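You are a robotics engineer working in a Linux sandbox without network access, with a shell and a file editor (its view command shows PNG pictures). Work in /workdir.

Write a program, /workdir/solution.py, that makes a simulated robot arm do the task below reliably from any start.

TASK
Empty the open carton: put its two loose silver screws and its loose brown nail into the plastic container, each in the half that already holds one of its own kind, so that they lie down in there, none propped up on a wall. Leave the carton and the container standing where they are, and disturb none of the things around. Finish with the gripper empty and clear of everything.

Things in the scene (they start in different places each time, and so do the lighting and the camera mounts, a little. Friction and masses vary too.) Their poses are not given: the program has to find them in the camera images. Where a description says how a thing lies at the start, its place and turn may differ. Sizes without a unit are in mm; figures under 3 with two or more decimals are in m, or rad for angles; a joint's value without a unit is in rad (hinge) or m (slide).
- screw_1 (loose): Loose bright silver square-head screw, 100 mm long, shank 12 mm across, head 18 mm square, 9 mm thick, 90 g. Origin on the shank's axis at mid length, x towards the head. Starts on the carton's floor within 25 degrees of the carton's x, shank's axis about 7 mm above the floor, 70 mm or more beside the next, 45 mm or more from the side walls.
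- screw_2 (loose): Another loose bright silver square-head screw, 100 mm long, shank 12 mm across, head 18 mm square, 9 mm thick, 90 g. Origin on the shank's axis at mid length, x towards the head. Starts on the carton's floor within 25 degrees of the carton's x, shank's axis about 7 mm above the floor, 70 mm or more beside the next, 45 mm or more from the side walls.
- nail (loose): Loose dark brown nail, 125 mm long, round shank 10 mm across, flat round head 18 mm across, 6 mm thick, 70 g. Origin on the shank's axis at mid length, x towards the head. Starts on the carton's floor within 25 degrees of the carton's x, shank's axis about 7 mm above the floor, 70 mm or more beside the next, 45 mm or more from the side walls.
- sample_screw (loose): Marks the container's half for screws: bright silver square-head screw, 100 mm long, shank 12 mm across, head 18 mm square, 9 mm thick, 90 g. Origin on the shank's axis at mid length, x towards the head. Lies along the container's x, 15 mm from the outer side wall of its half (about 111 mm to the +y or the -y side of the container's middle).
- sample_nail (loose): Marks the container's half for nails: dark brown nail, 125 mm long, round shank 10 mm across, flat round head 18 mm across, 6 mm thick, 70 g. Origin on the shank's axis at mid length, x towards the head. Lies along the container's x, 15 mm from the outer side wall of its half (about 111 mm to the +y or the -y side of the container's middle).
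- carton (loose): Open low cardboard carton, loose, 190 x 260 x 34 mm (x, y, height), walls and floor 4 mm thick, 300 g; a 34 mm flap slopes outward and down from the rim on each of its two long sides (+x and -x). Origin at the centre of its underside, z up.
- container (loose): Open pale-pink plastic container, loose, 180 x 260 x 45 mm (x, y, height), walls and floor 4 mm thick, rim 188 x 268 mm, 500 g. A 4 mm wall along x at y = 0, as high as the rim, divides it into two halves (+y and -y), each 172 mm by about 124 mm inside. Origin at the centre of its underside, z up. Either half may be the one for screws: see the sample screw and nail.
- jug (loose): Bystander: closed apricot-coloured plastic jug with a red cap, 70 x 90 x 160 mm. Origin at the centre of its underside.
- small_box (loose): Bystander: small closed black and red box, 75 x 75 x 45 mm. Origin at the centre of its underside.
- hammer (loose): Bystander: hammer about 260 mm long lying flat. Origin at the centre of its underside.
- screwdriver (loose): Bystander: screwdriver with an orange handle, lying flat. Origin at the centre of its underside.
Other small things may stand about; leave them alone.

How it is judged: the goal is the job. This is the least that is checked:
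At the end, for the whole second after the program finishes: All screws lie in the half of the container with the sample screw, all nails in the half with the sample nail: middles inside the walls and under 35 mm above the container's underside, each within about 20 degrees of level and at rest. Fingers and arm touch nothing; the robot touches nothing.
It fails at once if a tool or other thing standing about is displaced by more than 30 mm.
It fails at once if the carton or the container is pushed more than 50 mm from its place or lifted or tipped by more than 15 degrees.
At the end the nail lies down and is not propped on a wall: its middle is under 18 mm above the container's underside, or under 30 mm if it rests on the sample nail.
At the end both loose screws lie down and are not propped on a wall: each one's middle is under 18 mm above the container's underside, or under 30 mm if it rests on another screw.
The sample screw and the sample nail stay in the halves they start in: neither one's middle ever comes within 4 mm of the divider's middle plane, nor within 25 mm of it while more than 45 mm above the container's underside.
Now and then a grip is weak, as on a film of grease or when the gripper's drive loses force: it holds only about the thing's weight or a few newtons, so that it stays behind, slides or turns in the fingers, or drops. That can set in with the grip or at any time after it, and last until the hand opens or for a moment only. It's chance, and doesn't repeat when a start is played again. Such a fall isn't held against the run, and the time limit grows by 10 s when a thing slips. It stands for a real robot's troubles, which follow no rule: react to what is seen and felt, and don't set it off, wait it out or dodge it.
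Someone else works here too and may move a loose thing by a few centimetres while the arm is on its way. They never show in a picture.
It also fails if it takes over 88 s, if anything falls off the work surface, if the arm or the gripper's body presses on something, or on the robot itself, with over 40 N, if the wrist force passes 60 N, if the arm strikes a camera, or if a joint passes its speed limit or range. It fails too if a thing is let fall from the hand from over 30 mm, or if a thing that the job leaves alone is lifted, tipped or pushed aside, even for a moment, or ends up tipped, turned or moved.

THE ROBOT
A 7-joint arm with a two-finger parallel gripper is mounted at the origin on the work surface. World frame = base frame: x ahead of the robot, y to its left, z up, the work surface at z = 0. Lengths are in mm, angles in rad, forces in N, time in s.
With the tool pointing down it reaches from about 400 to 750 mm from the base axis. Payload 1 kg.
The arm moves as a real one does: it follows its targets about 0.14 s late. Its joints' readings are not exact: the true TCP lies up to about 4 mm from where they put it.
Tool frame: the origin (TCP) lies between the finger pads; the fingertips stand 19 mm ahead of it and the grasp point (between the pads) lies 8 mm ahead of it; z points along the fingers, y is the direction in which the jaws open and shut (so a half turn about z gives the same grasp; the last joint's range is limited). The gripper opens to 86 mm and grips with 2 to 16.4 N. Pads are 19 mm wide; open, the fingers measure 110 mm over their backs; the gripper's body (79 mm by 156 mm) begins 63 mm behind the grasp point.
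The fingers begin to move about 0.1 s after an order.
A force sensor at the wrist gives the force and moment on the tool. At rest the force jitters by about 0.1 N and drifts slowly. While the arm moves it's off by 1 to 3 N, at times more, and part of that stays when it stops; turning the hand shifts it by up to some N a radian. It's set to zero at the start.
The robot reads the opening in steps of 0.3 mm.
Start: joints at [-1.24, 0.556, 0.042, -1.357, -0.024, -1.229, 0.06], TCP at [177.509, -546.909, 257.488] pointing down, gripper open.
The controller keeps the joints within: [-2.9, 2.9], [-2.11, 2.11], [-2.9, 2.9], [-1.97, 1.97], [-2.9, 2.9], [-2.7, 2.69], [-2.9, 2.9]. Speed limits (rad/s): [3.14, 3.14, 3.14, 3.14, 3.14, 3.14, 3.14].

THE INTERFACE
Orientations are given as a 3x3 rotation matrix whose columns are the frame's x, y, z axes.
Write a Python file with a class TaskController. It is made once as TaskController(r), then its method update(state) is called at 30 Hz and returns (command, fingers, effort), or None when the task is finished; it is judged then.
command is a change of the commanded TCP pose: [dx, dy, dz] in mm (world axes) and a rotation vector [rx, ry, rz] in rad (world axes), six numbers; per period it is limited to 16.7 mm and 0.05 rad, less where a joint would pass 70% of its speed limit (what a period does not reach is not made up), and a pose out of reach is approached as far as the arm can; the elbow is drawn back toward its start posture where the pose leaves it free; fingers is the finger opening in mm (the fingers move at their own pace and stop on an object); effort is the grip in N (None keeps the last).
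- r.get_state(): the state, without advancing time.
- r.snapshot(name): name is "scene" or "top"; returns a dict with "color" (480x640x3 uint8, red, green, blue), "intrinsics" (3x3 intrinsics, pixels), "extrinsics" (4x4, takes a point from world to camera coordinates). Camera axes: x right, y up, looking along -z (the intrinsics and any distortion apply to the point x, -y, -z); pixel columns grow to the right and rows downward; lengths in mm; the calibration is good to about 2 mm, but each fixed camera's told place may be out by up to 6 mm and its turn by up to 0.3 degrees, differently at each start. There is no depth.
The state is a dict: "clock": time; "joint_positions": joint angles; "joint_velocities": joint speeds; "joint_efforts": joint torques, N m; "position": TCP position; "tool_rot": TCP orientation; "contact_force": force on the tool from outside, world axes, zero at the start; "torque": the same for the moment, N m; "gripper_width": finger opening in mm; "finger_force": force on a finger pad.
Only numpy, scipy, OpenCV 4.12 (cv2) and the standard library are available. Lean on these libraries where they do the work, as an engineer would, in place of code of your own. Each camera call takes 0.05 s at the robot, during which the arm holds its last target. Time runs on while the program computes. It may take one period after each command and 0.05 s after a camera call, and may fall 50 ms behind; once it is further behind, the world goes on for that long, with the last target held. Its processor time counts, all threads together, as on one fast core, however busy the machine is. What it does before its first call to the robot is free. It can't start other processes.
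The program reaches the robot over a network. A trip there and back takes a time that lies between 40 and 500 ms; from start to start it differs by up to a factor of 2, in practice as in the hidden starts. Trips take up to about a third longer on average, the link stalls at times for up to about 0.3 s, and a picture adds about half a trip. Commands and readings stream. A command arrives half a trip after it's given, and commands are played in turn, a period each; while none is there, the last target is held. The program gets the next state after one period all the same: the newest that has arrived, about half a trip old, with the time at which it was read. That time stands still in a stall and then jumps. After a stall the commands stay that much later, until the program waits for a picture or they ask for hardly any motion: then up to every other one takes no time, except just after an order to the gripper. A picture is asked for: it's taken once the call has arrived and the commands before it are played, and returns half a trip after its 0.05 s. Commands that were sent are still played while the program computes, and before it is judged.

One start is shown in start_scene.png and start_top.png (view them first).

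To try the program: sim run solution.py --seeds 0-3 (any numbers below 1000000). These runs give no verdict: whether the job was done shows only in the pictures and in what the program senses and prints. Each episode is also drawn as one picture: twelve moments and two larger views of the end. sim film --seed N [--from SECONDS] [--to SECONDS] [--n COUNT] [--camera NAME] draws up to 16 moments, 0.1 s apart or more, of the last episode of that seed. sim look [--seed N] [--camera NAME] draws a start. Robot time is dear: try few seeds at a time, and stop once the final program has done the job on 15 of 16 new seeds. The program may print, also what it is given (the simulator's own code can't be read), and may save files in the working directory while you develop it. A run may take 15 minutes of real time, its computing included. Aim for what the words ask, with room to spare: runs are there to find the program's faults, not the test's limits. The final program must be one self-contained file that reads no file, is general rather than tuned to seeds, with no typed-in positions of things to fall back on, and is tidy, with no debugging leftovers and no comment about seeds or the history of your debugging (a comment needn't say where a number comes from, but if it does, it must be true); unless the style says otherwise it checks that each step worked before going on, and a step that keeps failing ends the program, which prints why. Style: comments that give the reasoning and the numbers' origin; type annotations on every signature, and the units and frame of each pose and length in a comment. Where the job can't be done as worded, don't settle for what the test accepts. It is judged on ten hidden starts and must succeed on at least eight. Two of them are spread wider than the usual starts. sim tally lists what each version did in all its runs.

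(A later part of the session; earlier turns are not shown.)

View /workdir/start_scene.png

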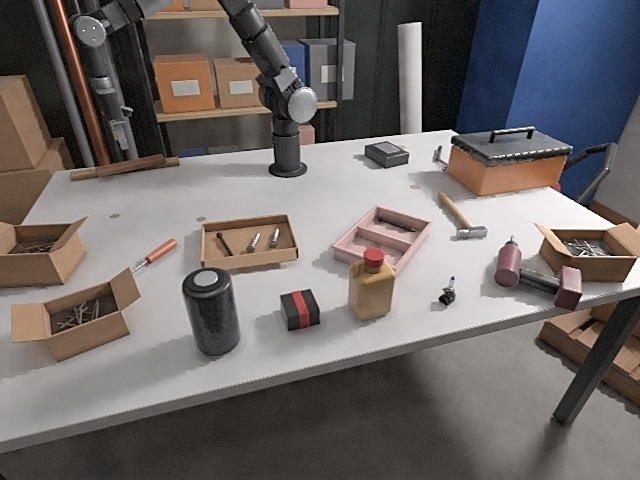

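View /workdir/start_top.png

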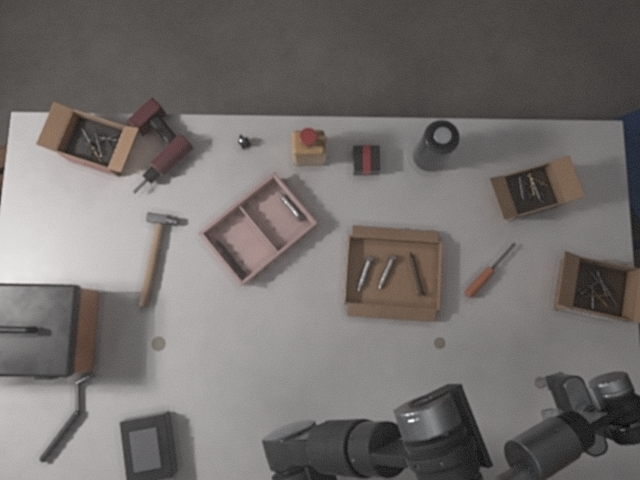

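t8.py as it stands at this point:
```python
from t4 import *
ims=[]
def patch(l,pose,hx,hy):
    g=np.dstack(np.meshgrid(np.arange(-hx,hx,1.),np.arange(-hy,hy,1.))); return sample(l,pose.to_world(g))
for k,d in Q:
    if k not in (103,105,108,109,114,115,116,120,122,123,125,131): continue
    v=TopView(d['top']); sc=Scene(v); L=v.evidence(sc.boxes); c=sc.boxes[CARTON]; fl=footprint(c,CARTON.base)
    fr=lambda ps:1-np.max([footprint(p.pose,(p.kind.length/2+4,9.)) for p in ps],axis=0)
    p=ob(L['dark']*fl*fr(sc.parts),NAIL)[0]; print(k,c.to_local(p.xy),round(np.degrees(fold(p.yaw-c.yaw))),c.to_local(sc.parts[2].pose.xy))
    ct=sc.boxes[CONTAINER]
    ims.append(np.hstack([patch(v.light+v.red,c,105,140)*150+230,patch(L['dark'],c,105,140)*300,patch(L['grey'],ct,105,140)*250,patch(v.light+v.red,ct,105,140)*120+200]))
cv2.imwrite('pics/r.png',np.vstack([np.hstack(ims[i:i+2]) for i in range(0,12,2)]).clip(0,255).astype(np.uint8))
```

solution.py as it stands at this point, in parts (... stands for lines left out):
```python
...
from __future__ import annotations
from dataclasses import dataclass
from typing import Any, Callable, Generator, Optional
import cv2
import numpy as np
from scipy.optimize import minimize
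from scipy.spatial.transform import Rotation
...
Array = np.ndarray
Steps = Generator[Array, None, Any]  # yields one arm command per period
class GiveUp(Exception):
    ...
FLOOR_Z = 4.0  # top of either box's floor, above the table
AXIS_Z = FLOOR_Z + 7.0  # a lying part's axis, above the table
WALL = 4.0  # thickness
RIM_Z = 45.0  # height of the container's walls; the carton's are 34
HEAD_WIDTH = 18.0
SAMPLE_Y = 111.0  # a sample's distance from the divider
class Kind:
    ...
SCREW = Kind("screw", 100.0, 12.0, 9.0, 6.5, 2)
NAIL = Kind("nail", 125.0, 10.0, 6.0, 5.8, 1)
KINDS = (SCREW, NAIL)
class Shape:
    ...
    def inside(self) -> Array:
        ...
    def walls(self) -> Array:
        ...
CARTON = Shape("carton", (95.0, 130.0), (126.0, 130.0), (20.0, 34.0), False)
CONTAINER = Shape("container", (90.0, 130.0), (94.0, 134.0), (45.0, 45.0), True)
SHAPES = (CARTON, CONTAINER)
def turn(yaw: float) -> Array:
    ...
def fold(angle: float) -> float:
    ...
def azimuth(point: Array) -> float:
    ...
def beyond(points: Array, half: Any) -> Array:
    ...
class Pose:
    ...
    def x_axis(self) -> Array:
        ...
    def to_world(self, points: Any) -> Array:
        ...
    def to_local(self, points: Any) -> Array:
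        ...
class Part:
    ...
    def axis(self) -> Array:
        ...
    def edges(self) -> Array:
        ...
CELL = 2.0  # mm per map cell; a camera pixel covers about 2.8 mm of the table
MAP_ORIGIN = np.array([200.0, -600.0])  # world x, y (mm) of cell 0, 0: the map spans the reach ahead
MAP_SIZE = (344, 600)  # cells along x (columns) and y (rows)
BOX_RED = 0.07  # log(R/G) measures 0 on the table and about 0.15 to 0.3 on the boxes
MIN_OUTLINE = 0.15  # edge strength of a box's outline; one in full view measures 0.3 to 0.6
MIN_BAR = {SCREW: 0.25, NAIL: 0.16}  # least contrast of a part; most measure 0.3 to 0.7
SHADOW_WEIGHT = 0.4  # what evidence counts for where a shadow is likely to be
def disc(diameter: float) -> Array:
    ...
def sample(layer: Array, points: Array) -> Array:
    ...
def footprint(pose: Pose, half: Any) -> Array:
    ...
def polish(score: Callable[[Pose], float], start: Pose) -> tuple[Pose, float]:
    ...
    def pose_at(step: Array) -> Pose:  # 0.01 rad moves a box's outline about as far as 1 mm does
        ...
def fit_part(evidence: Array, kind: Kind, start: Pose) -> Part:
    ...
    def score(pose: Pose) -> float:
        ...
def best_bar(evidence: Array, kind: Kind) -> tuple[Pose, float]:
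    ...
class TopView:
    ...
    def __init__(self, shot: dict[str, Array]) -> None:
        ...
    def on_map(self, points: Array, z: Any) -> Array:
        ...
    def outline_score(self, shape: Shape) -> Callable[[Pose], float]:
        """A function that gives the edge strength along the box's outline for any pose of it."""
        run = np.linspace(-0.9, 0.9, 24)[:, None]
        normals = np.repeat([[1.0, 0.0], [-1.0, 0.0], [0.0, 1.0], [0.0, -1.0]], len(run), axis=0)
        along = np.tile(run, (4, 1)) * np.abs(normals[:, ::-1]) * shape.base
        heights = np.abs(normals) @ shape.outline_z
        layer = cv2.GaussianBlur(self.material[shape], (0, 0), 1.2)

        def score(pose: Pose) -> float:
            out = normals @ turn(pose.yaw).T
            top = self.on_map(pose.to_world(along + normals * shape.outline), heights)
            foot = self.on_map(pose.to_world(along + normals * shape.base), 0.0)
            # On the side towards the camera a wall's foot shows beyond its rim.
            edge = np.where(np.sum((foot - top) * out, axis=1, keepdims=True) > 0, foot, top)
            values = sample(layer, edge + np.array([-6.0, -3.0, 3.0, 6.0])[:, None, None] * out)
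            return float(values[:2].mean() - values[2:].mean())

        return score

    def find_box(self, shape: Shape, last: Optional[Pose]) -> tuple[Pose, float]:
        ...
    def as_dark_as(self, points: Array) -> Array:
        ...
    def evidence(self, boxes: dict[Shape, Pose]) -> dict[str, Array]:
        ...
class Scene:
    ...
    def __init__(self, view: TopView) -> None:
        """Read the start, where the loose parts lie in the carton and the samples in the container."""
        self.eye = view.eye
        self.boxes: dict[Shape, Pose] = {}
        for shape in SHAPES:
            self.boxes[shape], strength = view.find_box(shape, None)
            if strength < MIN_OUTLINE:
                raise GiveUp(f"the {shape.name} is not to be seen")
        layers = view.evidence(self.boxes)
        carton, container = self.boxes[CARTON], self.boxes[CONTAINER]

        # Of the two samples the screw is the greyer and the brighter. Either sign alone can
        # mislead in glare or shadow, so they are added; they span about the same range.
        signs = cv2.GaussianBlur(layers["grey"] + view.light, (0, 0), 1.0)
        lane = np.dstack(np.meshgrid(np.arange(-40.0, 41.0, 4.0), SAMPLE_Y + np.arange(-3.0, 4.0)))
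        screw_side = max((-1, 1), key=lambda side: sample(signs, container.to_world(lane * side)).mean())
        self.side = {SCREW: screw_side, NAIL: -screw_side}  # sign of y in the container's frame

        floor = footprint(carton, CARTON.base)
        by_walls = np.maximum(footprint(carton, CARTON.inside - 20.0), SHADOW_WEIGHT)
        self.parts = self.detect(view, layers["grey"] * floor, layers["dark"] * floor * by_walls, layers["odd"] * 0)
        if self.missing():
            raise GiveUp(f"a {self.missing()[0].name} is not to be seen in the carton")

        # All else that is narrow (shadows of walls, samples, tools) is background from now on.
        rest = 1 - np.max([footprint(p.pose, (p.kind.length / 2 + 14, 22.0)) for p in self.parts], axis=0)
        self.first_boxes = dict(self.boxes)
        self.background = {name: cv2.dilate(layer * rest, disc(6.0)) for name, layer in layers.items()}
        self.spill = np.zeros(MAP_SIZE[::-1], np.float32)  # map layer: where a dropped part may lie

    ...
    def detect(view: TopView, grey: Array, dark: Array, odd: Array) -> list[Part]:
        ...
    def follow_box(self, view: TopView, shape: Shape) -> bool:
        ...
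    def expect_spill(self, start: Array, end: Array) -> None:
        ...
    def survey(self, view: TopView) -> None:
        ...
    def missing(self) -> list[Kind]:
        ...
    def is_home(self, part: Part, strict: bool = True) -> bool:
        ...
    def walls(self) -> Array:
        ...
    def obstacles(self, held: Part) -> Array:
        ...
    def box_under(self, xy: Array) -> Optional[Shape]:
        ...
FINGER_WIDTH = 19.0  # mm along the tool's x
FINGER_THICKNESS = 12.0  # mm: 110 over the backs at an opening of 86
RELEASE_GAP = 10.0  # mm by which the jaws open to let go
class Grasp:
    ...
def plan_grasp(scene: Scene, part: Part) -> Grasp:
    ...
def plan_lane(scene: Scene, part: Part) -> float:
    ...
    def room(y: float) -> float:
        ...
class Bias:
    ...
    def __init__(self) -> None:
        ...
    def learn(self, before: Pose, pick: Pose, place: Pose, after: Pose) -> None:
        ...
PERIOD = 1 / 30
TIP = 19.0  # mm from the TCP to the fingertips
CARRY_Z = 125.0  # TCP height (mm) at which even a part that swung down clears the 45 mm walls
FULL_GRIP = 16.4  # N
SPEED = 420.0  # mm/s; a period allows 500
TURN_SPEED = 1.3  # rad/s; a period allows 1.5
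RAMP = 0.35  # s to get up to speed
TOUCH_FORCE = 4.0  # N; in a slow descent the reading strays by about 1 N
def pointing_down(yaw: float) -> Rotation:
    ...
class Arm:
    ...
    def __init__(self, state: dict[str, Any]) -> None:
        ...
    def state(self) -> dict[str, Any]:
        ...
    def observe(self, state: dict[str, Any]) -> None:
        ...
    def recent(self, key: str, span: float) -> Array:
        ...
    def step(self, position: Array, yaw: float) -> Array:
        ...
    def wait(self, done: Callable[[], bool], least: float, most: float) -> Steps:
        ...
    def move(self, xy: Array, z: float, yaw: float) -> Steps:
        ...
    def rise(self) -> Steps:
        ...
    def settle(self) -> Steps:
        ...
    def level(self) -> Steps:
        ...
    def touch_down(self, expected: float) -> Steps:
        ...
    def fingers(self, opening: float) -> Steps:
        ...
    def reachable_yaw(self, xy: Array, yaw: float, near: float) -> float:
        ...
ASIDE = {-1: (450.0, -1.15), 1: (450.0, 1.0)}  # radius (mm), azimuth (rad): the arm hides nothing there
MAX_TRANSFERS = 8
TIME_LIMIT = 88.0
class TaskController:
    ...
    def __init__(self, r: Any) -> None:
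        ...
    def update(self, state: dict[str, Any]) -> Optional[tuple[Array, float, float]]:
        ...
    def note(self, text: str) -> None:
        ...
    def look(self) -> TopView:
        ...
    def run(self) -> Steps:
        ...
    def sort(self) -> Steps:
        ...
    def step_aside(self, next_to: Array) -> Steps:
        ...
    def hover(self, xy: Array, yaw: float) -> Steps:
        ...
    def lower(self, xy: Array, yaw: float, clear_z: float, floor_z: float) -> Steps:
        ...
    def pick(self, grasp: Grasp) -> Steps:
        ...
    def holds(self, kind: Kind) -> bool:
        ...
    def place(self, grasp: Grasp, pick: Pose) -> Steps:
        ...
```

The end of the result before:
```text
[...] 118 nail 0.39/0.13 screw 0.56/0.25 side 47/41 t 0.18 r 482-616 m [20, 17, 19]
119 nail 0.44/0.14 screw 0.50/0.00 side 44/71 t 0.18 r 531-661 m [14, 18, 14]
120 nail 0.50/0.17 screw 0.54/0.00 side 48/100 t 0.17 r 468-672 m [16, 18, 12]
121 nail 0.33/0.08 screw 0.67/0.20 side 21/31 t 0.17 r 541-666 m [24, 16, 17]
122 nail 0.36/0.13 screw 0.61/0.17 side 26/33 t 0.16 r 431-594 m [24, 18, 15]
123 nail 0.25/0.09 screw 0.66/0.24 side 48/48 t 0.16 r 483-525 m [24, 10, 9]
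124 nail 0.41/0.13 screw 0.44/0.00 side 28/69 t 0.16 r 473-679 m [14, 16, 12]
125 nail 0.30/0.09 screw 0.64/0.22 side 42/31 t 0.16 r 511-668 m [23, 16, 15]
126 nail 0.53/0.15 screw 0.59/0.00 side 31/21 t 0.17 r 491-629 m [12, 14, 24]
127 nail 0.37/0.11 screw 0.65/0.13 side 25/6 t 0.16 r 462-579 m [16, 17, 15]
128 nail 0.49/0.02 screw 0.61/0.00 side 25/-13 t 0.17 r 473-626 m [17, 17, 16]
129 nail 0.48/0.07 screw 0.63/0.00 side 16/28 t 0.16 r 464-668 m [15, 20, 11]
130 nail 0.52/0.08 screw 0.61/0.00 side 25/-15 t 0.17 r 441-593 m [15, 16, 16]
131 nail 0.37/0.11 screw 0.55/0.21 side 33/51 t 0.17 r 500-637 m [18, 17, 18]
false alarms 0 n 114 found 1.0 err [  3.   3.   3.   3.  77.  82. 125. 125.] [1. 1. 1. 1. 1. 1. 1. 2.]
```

```bash
cd /workdir; sed -i 's/(103,105,108,109,114,115,116,120,122,123,125,131)/(101,102,128,130,124,127,129,106,100,110,113,126)/' t8.py; python3 t8.py >/dev/null
```

View /workdir/pics/r.png

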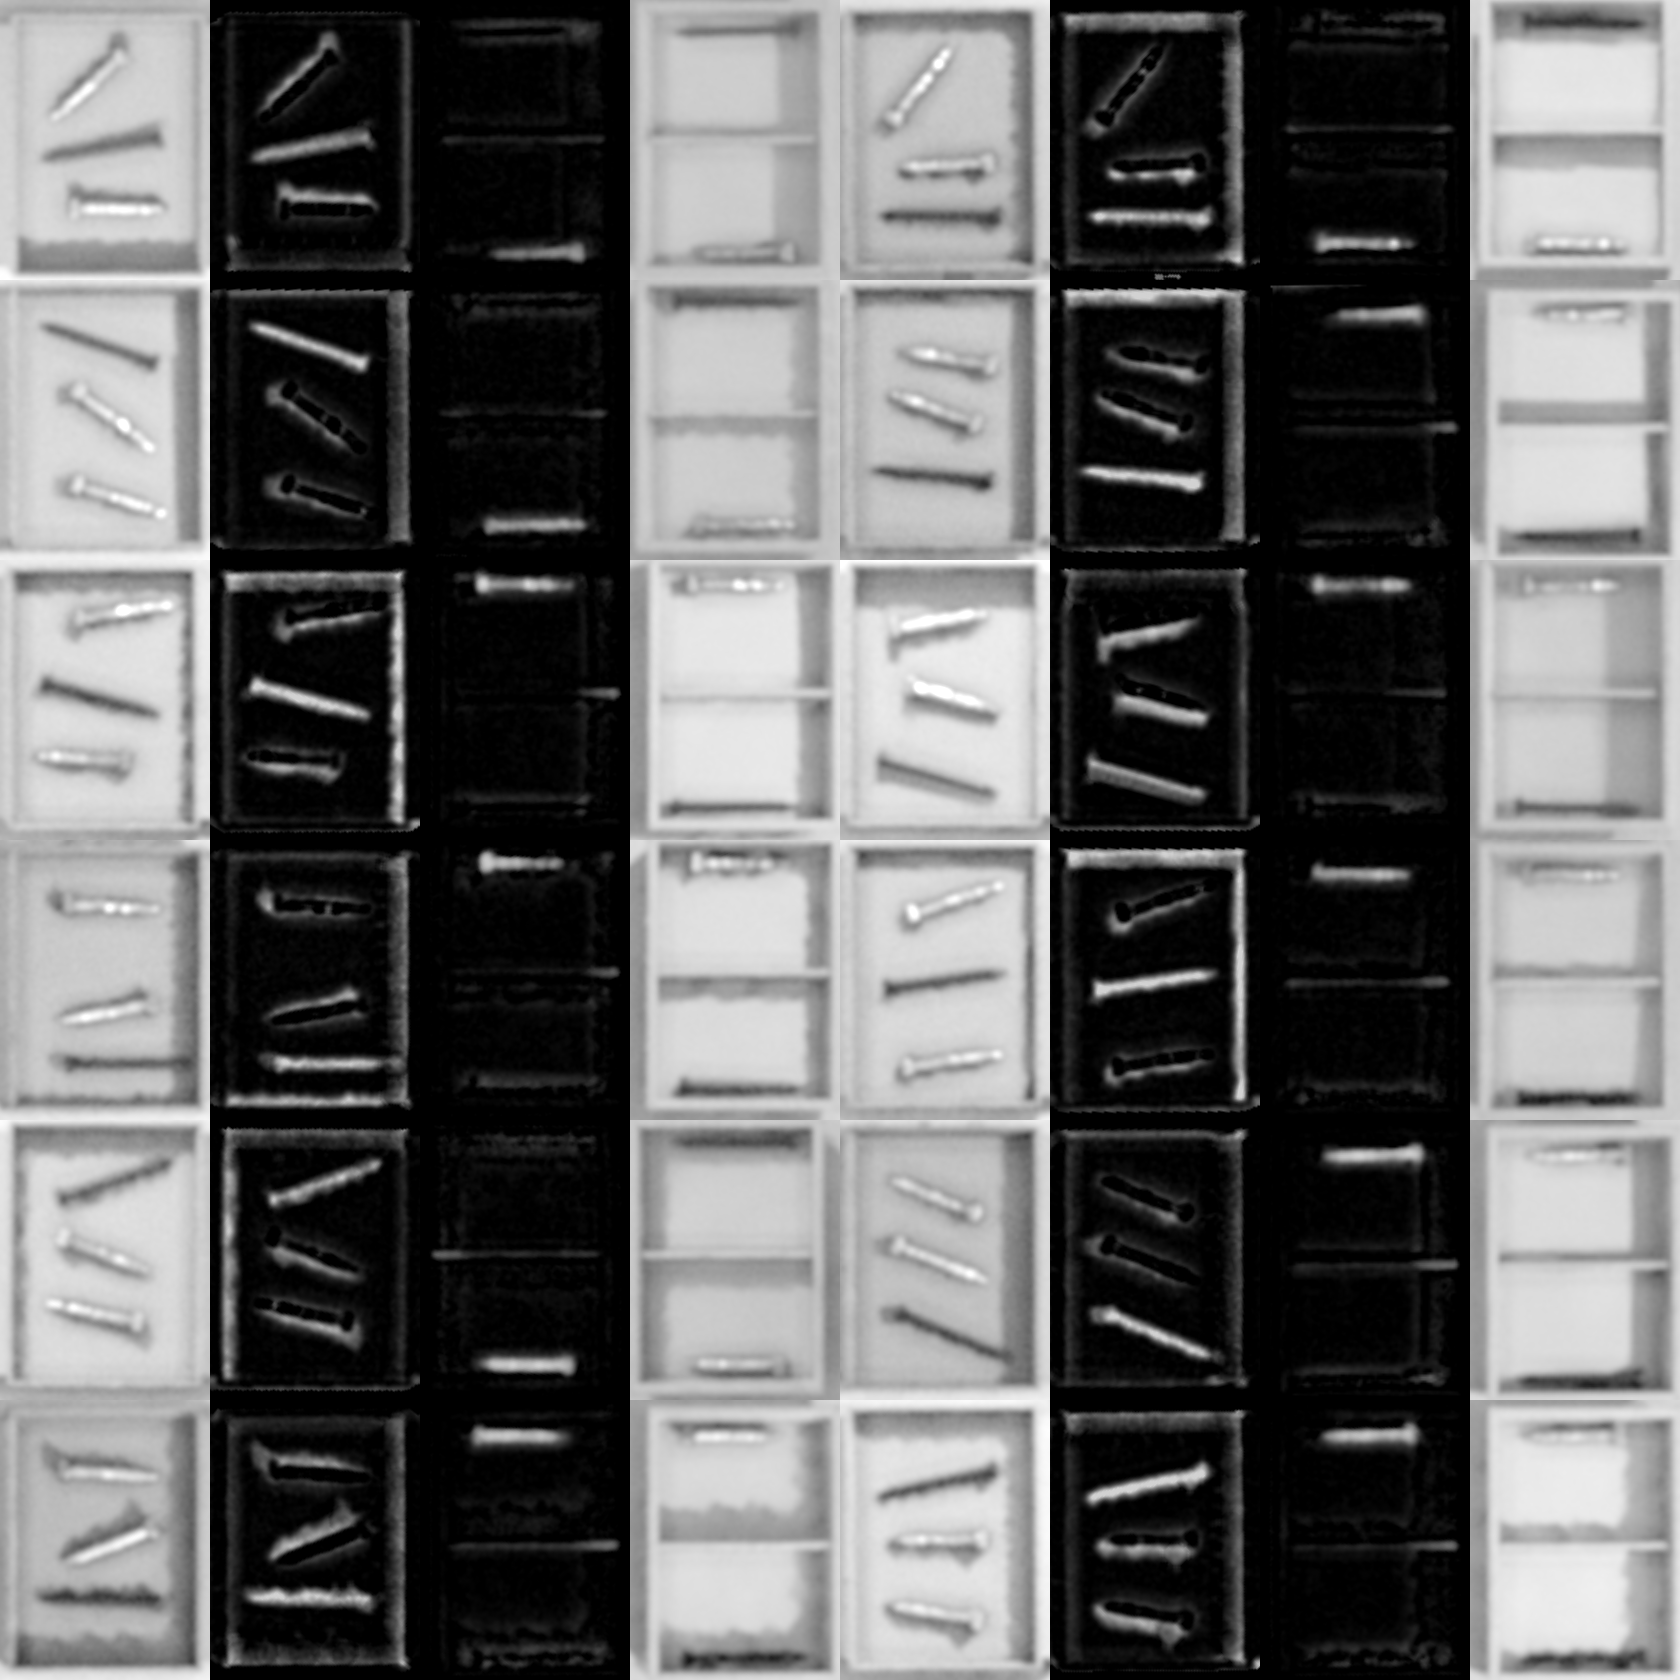

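```bash
cd /workdir; cat > t9.py <<'E'
from t4 import *
np.set_printoptions(precision=2,linewidth=250)
ims=[]
for k,d in Q:
    if k not in (101,128,130,110): continue
    v=TopView(d['top']); sc=Scene(v); ct=sc.boxes[CONTAINER]
    g=np.dstack(np.meshgrid(np.arange(-120,120,.6),np.arange(-160,160,.6))); w=v.on_map(ct.to_world(g),np.full(g.shape[:2],45.))
    a=[sample(v.red,w)*700+30,sample(v.light,w)*200+230]
    for x in a:
        x[[43,490],::6]=255; x[::6,[43,357]]=255; x[267,::6]=255
    ims.append(np.vstack(a))
cv2.imwrite('pics/r.png',np.hstack(ims).clip(0,255).astype(np.uint8))
E
python3 t9.py
```

View /workdir/pics/r.png

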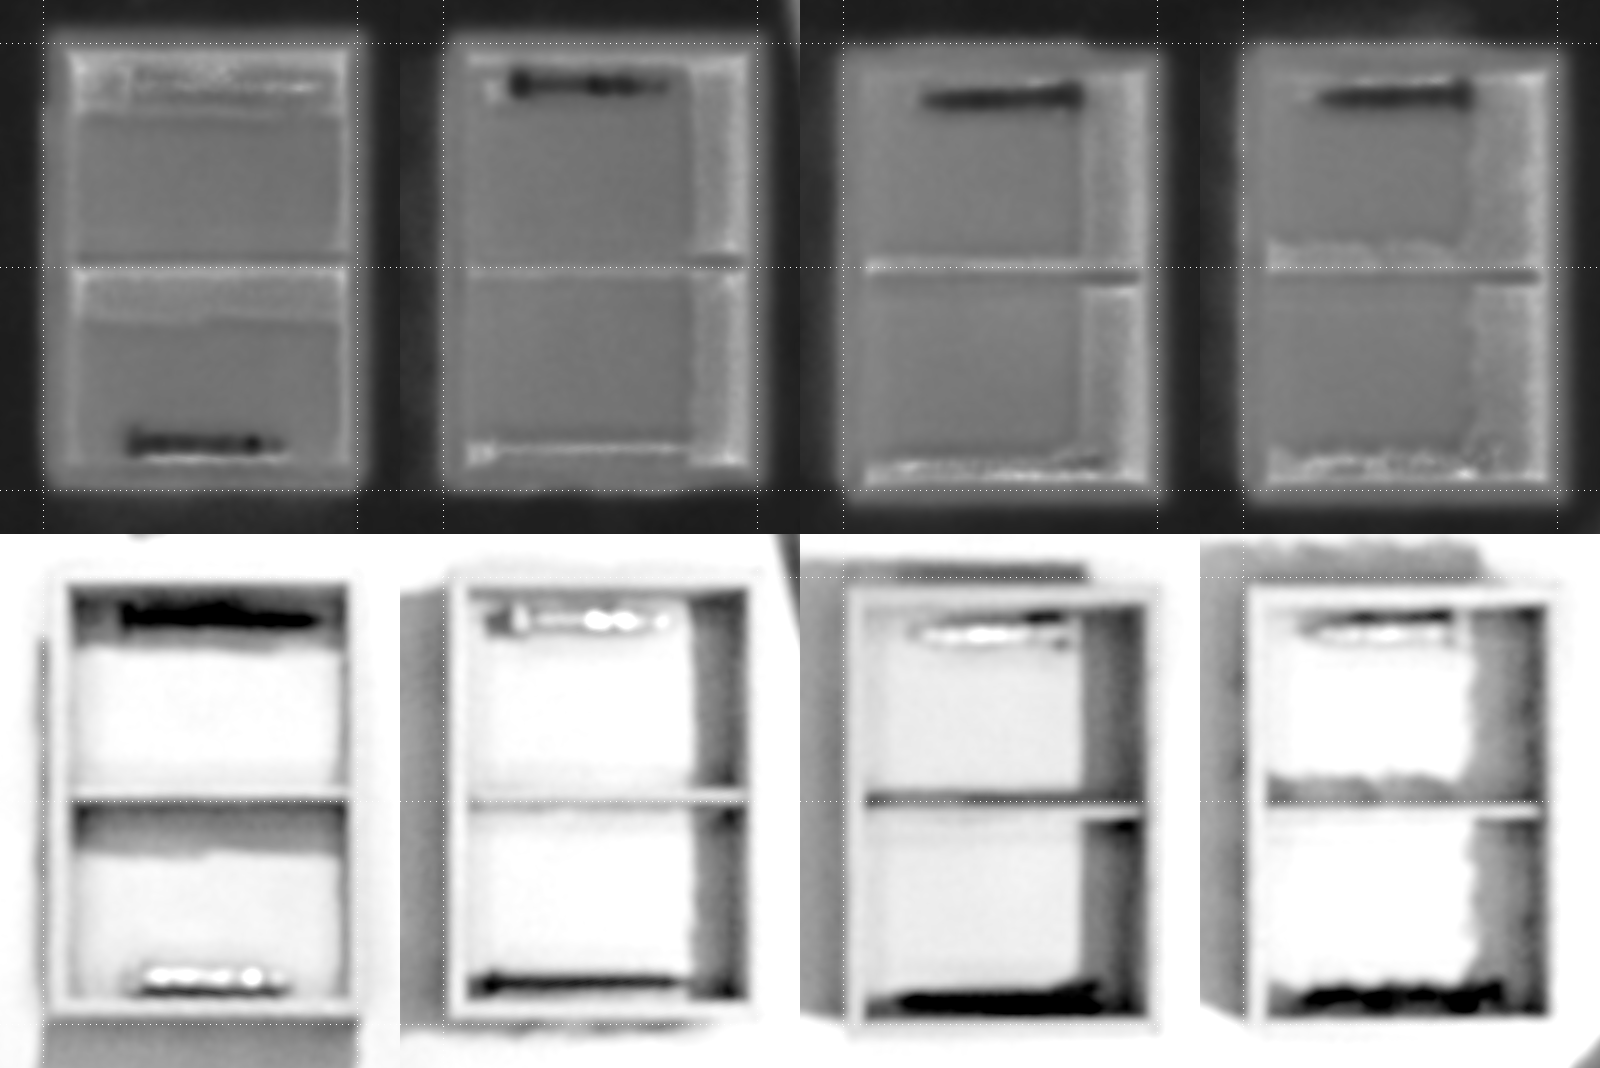

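```bash
cd /workdir; python3 - <<'E'
exec(open('ed.py').read())
rep('''        layer = cv2.GaussianBlur(self.material[shape], (0, 0), 1.2)
''','''        layer = cv2.GaussianBlur(self.material[shape], (0, 0), 1.2)
        # Colour bleeds some mm into shadows. Sharper is the step in brightness from the top of a
        # wall down into the box.
        brink, uphill = along * 0.9 + normals * shape.inside, normals
        if shape.divided:
            faces = normals[:, 0] == 0
            brink = np.vstack([brink, along[faces] * 0.9 + normals[faces] * WALL / 2])
            uphill = np.vstack([uphill, -normals[faces]])
''')
rep('''            return float(values[:2].mean() - values[2:].mean())
''','''            across = np.array([-2.5, 2.5])[:, None, None] * uphill
            low, high = sample(self.light, self.on_map(pose.to_world(brink + across), shape.outline_z[1]))
            return float(values[:2].mean() - values[2:].mean() + 0.5 * np.tanh((high - low) / 0.25).mean())
''')
between("        # Of the two samples","        screw_side =",'''        # Of the two samples the screw is the greyer and the brighter. Either sign alone can
        # mislead in glare or shadow, so they are added; they span about the same range.
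        signs = layers["grey"] + view.light
        lane = np.dstack(np.meshgrid(np.arange(-40.0, 41.0, 4.0), SAMPLE_Y + np.arange(-4.0, 5.0)))
''')
save()
E
cat > t10.py <<'E'
from t4 import *
np.set_printoptions(precision=1,linewidth=200)
R=[]
for k,d in list(enumerate(D))+Q:
    v=TopView(d['top']); sc=Scene(v); L=v.evidence(sc.boxes); ct=sc.boxes[CONTAINER]; c=sc.boxes[CARTON]
    e=L['grey']*footprint(Pose(ct.to_world([0,100*sc.side[SCREW]]),ct.yaw),(86,30)); p,q=ob(e,SCREW); p=fit_part(e,SCREW,p)
    lane = np.dstack(np.meshgrid(np.arange(-40.0, 41.0, 4.0), SAMPLE_Y + np.arange(-4.0, 5.0)))*sc.side[SCREW]
    gs=[(sample(l,ct.to_world(lane)).mean()-sample(l,ct.to_world(-lane)).mean()) for l in (L['grey'],v.light)]
    f=v.outline_score(CARTON)
    R.append([*ct.to_local(p.pose.xy)*sc.side[SCREW],*np.multiply(gs,100),100*v.outline_score(CONTAINER)(ct),100*f(c),100*polish(f,Pose(c.xy,c.yaw+np.pi/2))[1]])
R=np.array(R); print(R.T); print(R.mean(0),R.std(0),R.min(0),(R[:,5]-R[:,6]).min())
E
python3 t10.py; python3 t7.py | tail -1
```

```text
[[ -3.1  -2.5  -0.6  -7.3   0.4   1.6  10.5  -2.6   8.5  -4.3   6.6   5.8   2.8   3.9 -10.3   2.   -3.9 -13.2   3.5   9.9  -1.9   7.9  -2.8   7.   -6.6   4.6   3.1   4.3  -4.5   3.5  -0.8  -2.7
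    0.3  -4.9   6.9   3.3  -6.1   5.1  -1.1   3.5]
 [109.6 111.7 107.4 108.6 108.3 109.2 109.1 109.9 110.6 108.4 111.3 107.5 112.1 111.6 109.  113.2 112.9 112.7 112.2 109.3 112.7 112.7 109.3 109.  112.3 108.4 109.8 110.2 112.5 113.7 108.9 110.3
  113.1 108.6 112.6 112.1 111.8 111.3 111.4 107.9]
 [ 51.2  49.7  39.5  36.2  33.7  55.3  45.2  43.7  34.5  46.5  52.1  40.6  58.7  47.6  43.7  43.3  63.3  44.5  53.7  39.9  53.4  41.1  64.7  13.6  46.1  42.2  48.2  47.3  53.3  52.3  24.   51.2
   39.   41.1  51.3  56.1  64.3  56.8  60.6  32.5]
 [ 63.   46.3   1.5  27.1  21.7 111.4  68.3  30.4  25.3 113.2  70.  119.8 128.8  61.9  84.3 125.8 133.5  70.9  78.9  23.8  73.6  65.8 130.5  67.8  89.7  34.4  54.6  56.1 126.5 105.6  14.4  67.8
   66.9   9.3 118.7  94.3 102.2 136.2 103.6  32.9]
 [ 66.9  67.5  64.3  67.4  65.2  70.3  68.   52.8  57.2  63.8  48.1  72.6  64.9  64.5  66.   62.8  65.7  63.9  63.1  62.9  59.8  61.5  69.4  61.2  49.   66.1  66.4  66.8  68.7  51.3  60.5  68.5
   69.5  60.2  61.6  54.6  63.3  63.3  62.1  63.1]
 [ 83.6  82.2  84.1  83.8  78.1  81.8  76.8  61.6  61.9  73.8  72.9  86.5  74.   84.3  83.8  81.   77.8  82.6  83.9  89.1  79.7  78.7  83.9  79.3  76.3  85.2  74.4  78.6  78.6  67.9  81.3  85.
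   88.1  74.4  84.1  83.   94.3  81.7  74.8  82.1]
 [ 52.9  56.9  57.9  50.4  49.3  52.8  50.7  45.2  35.6  49.   44.7  57.8  52.   54.7  47.3  54.7  55.1  48.5  50.   54.8  44.1  50.6  59.   48.3  55.1  54.   49.1  47.6  57.9  48.1  59.1  51.6
   59.1  51.4  55.1  54.9  55.3  55.   42.9  50. ]]
[  0.6 110.6  46.6  73.9  63.1  79.9  51.7] [ 5.5  1.8 10.4 38.6  5.5  6.5  5. ] [-13.2 107.4  13.6   1.5  48.1  61.6  35.6] 16.391342878341675
false alarms 0 n 114 found 1.0 err [  3.   3.   3.  14.  86.  97. 112. 112.] [1. 1. 1. 1. 1. 1. 2. 3.]
```

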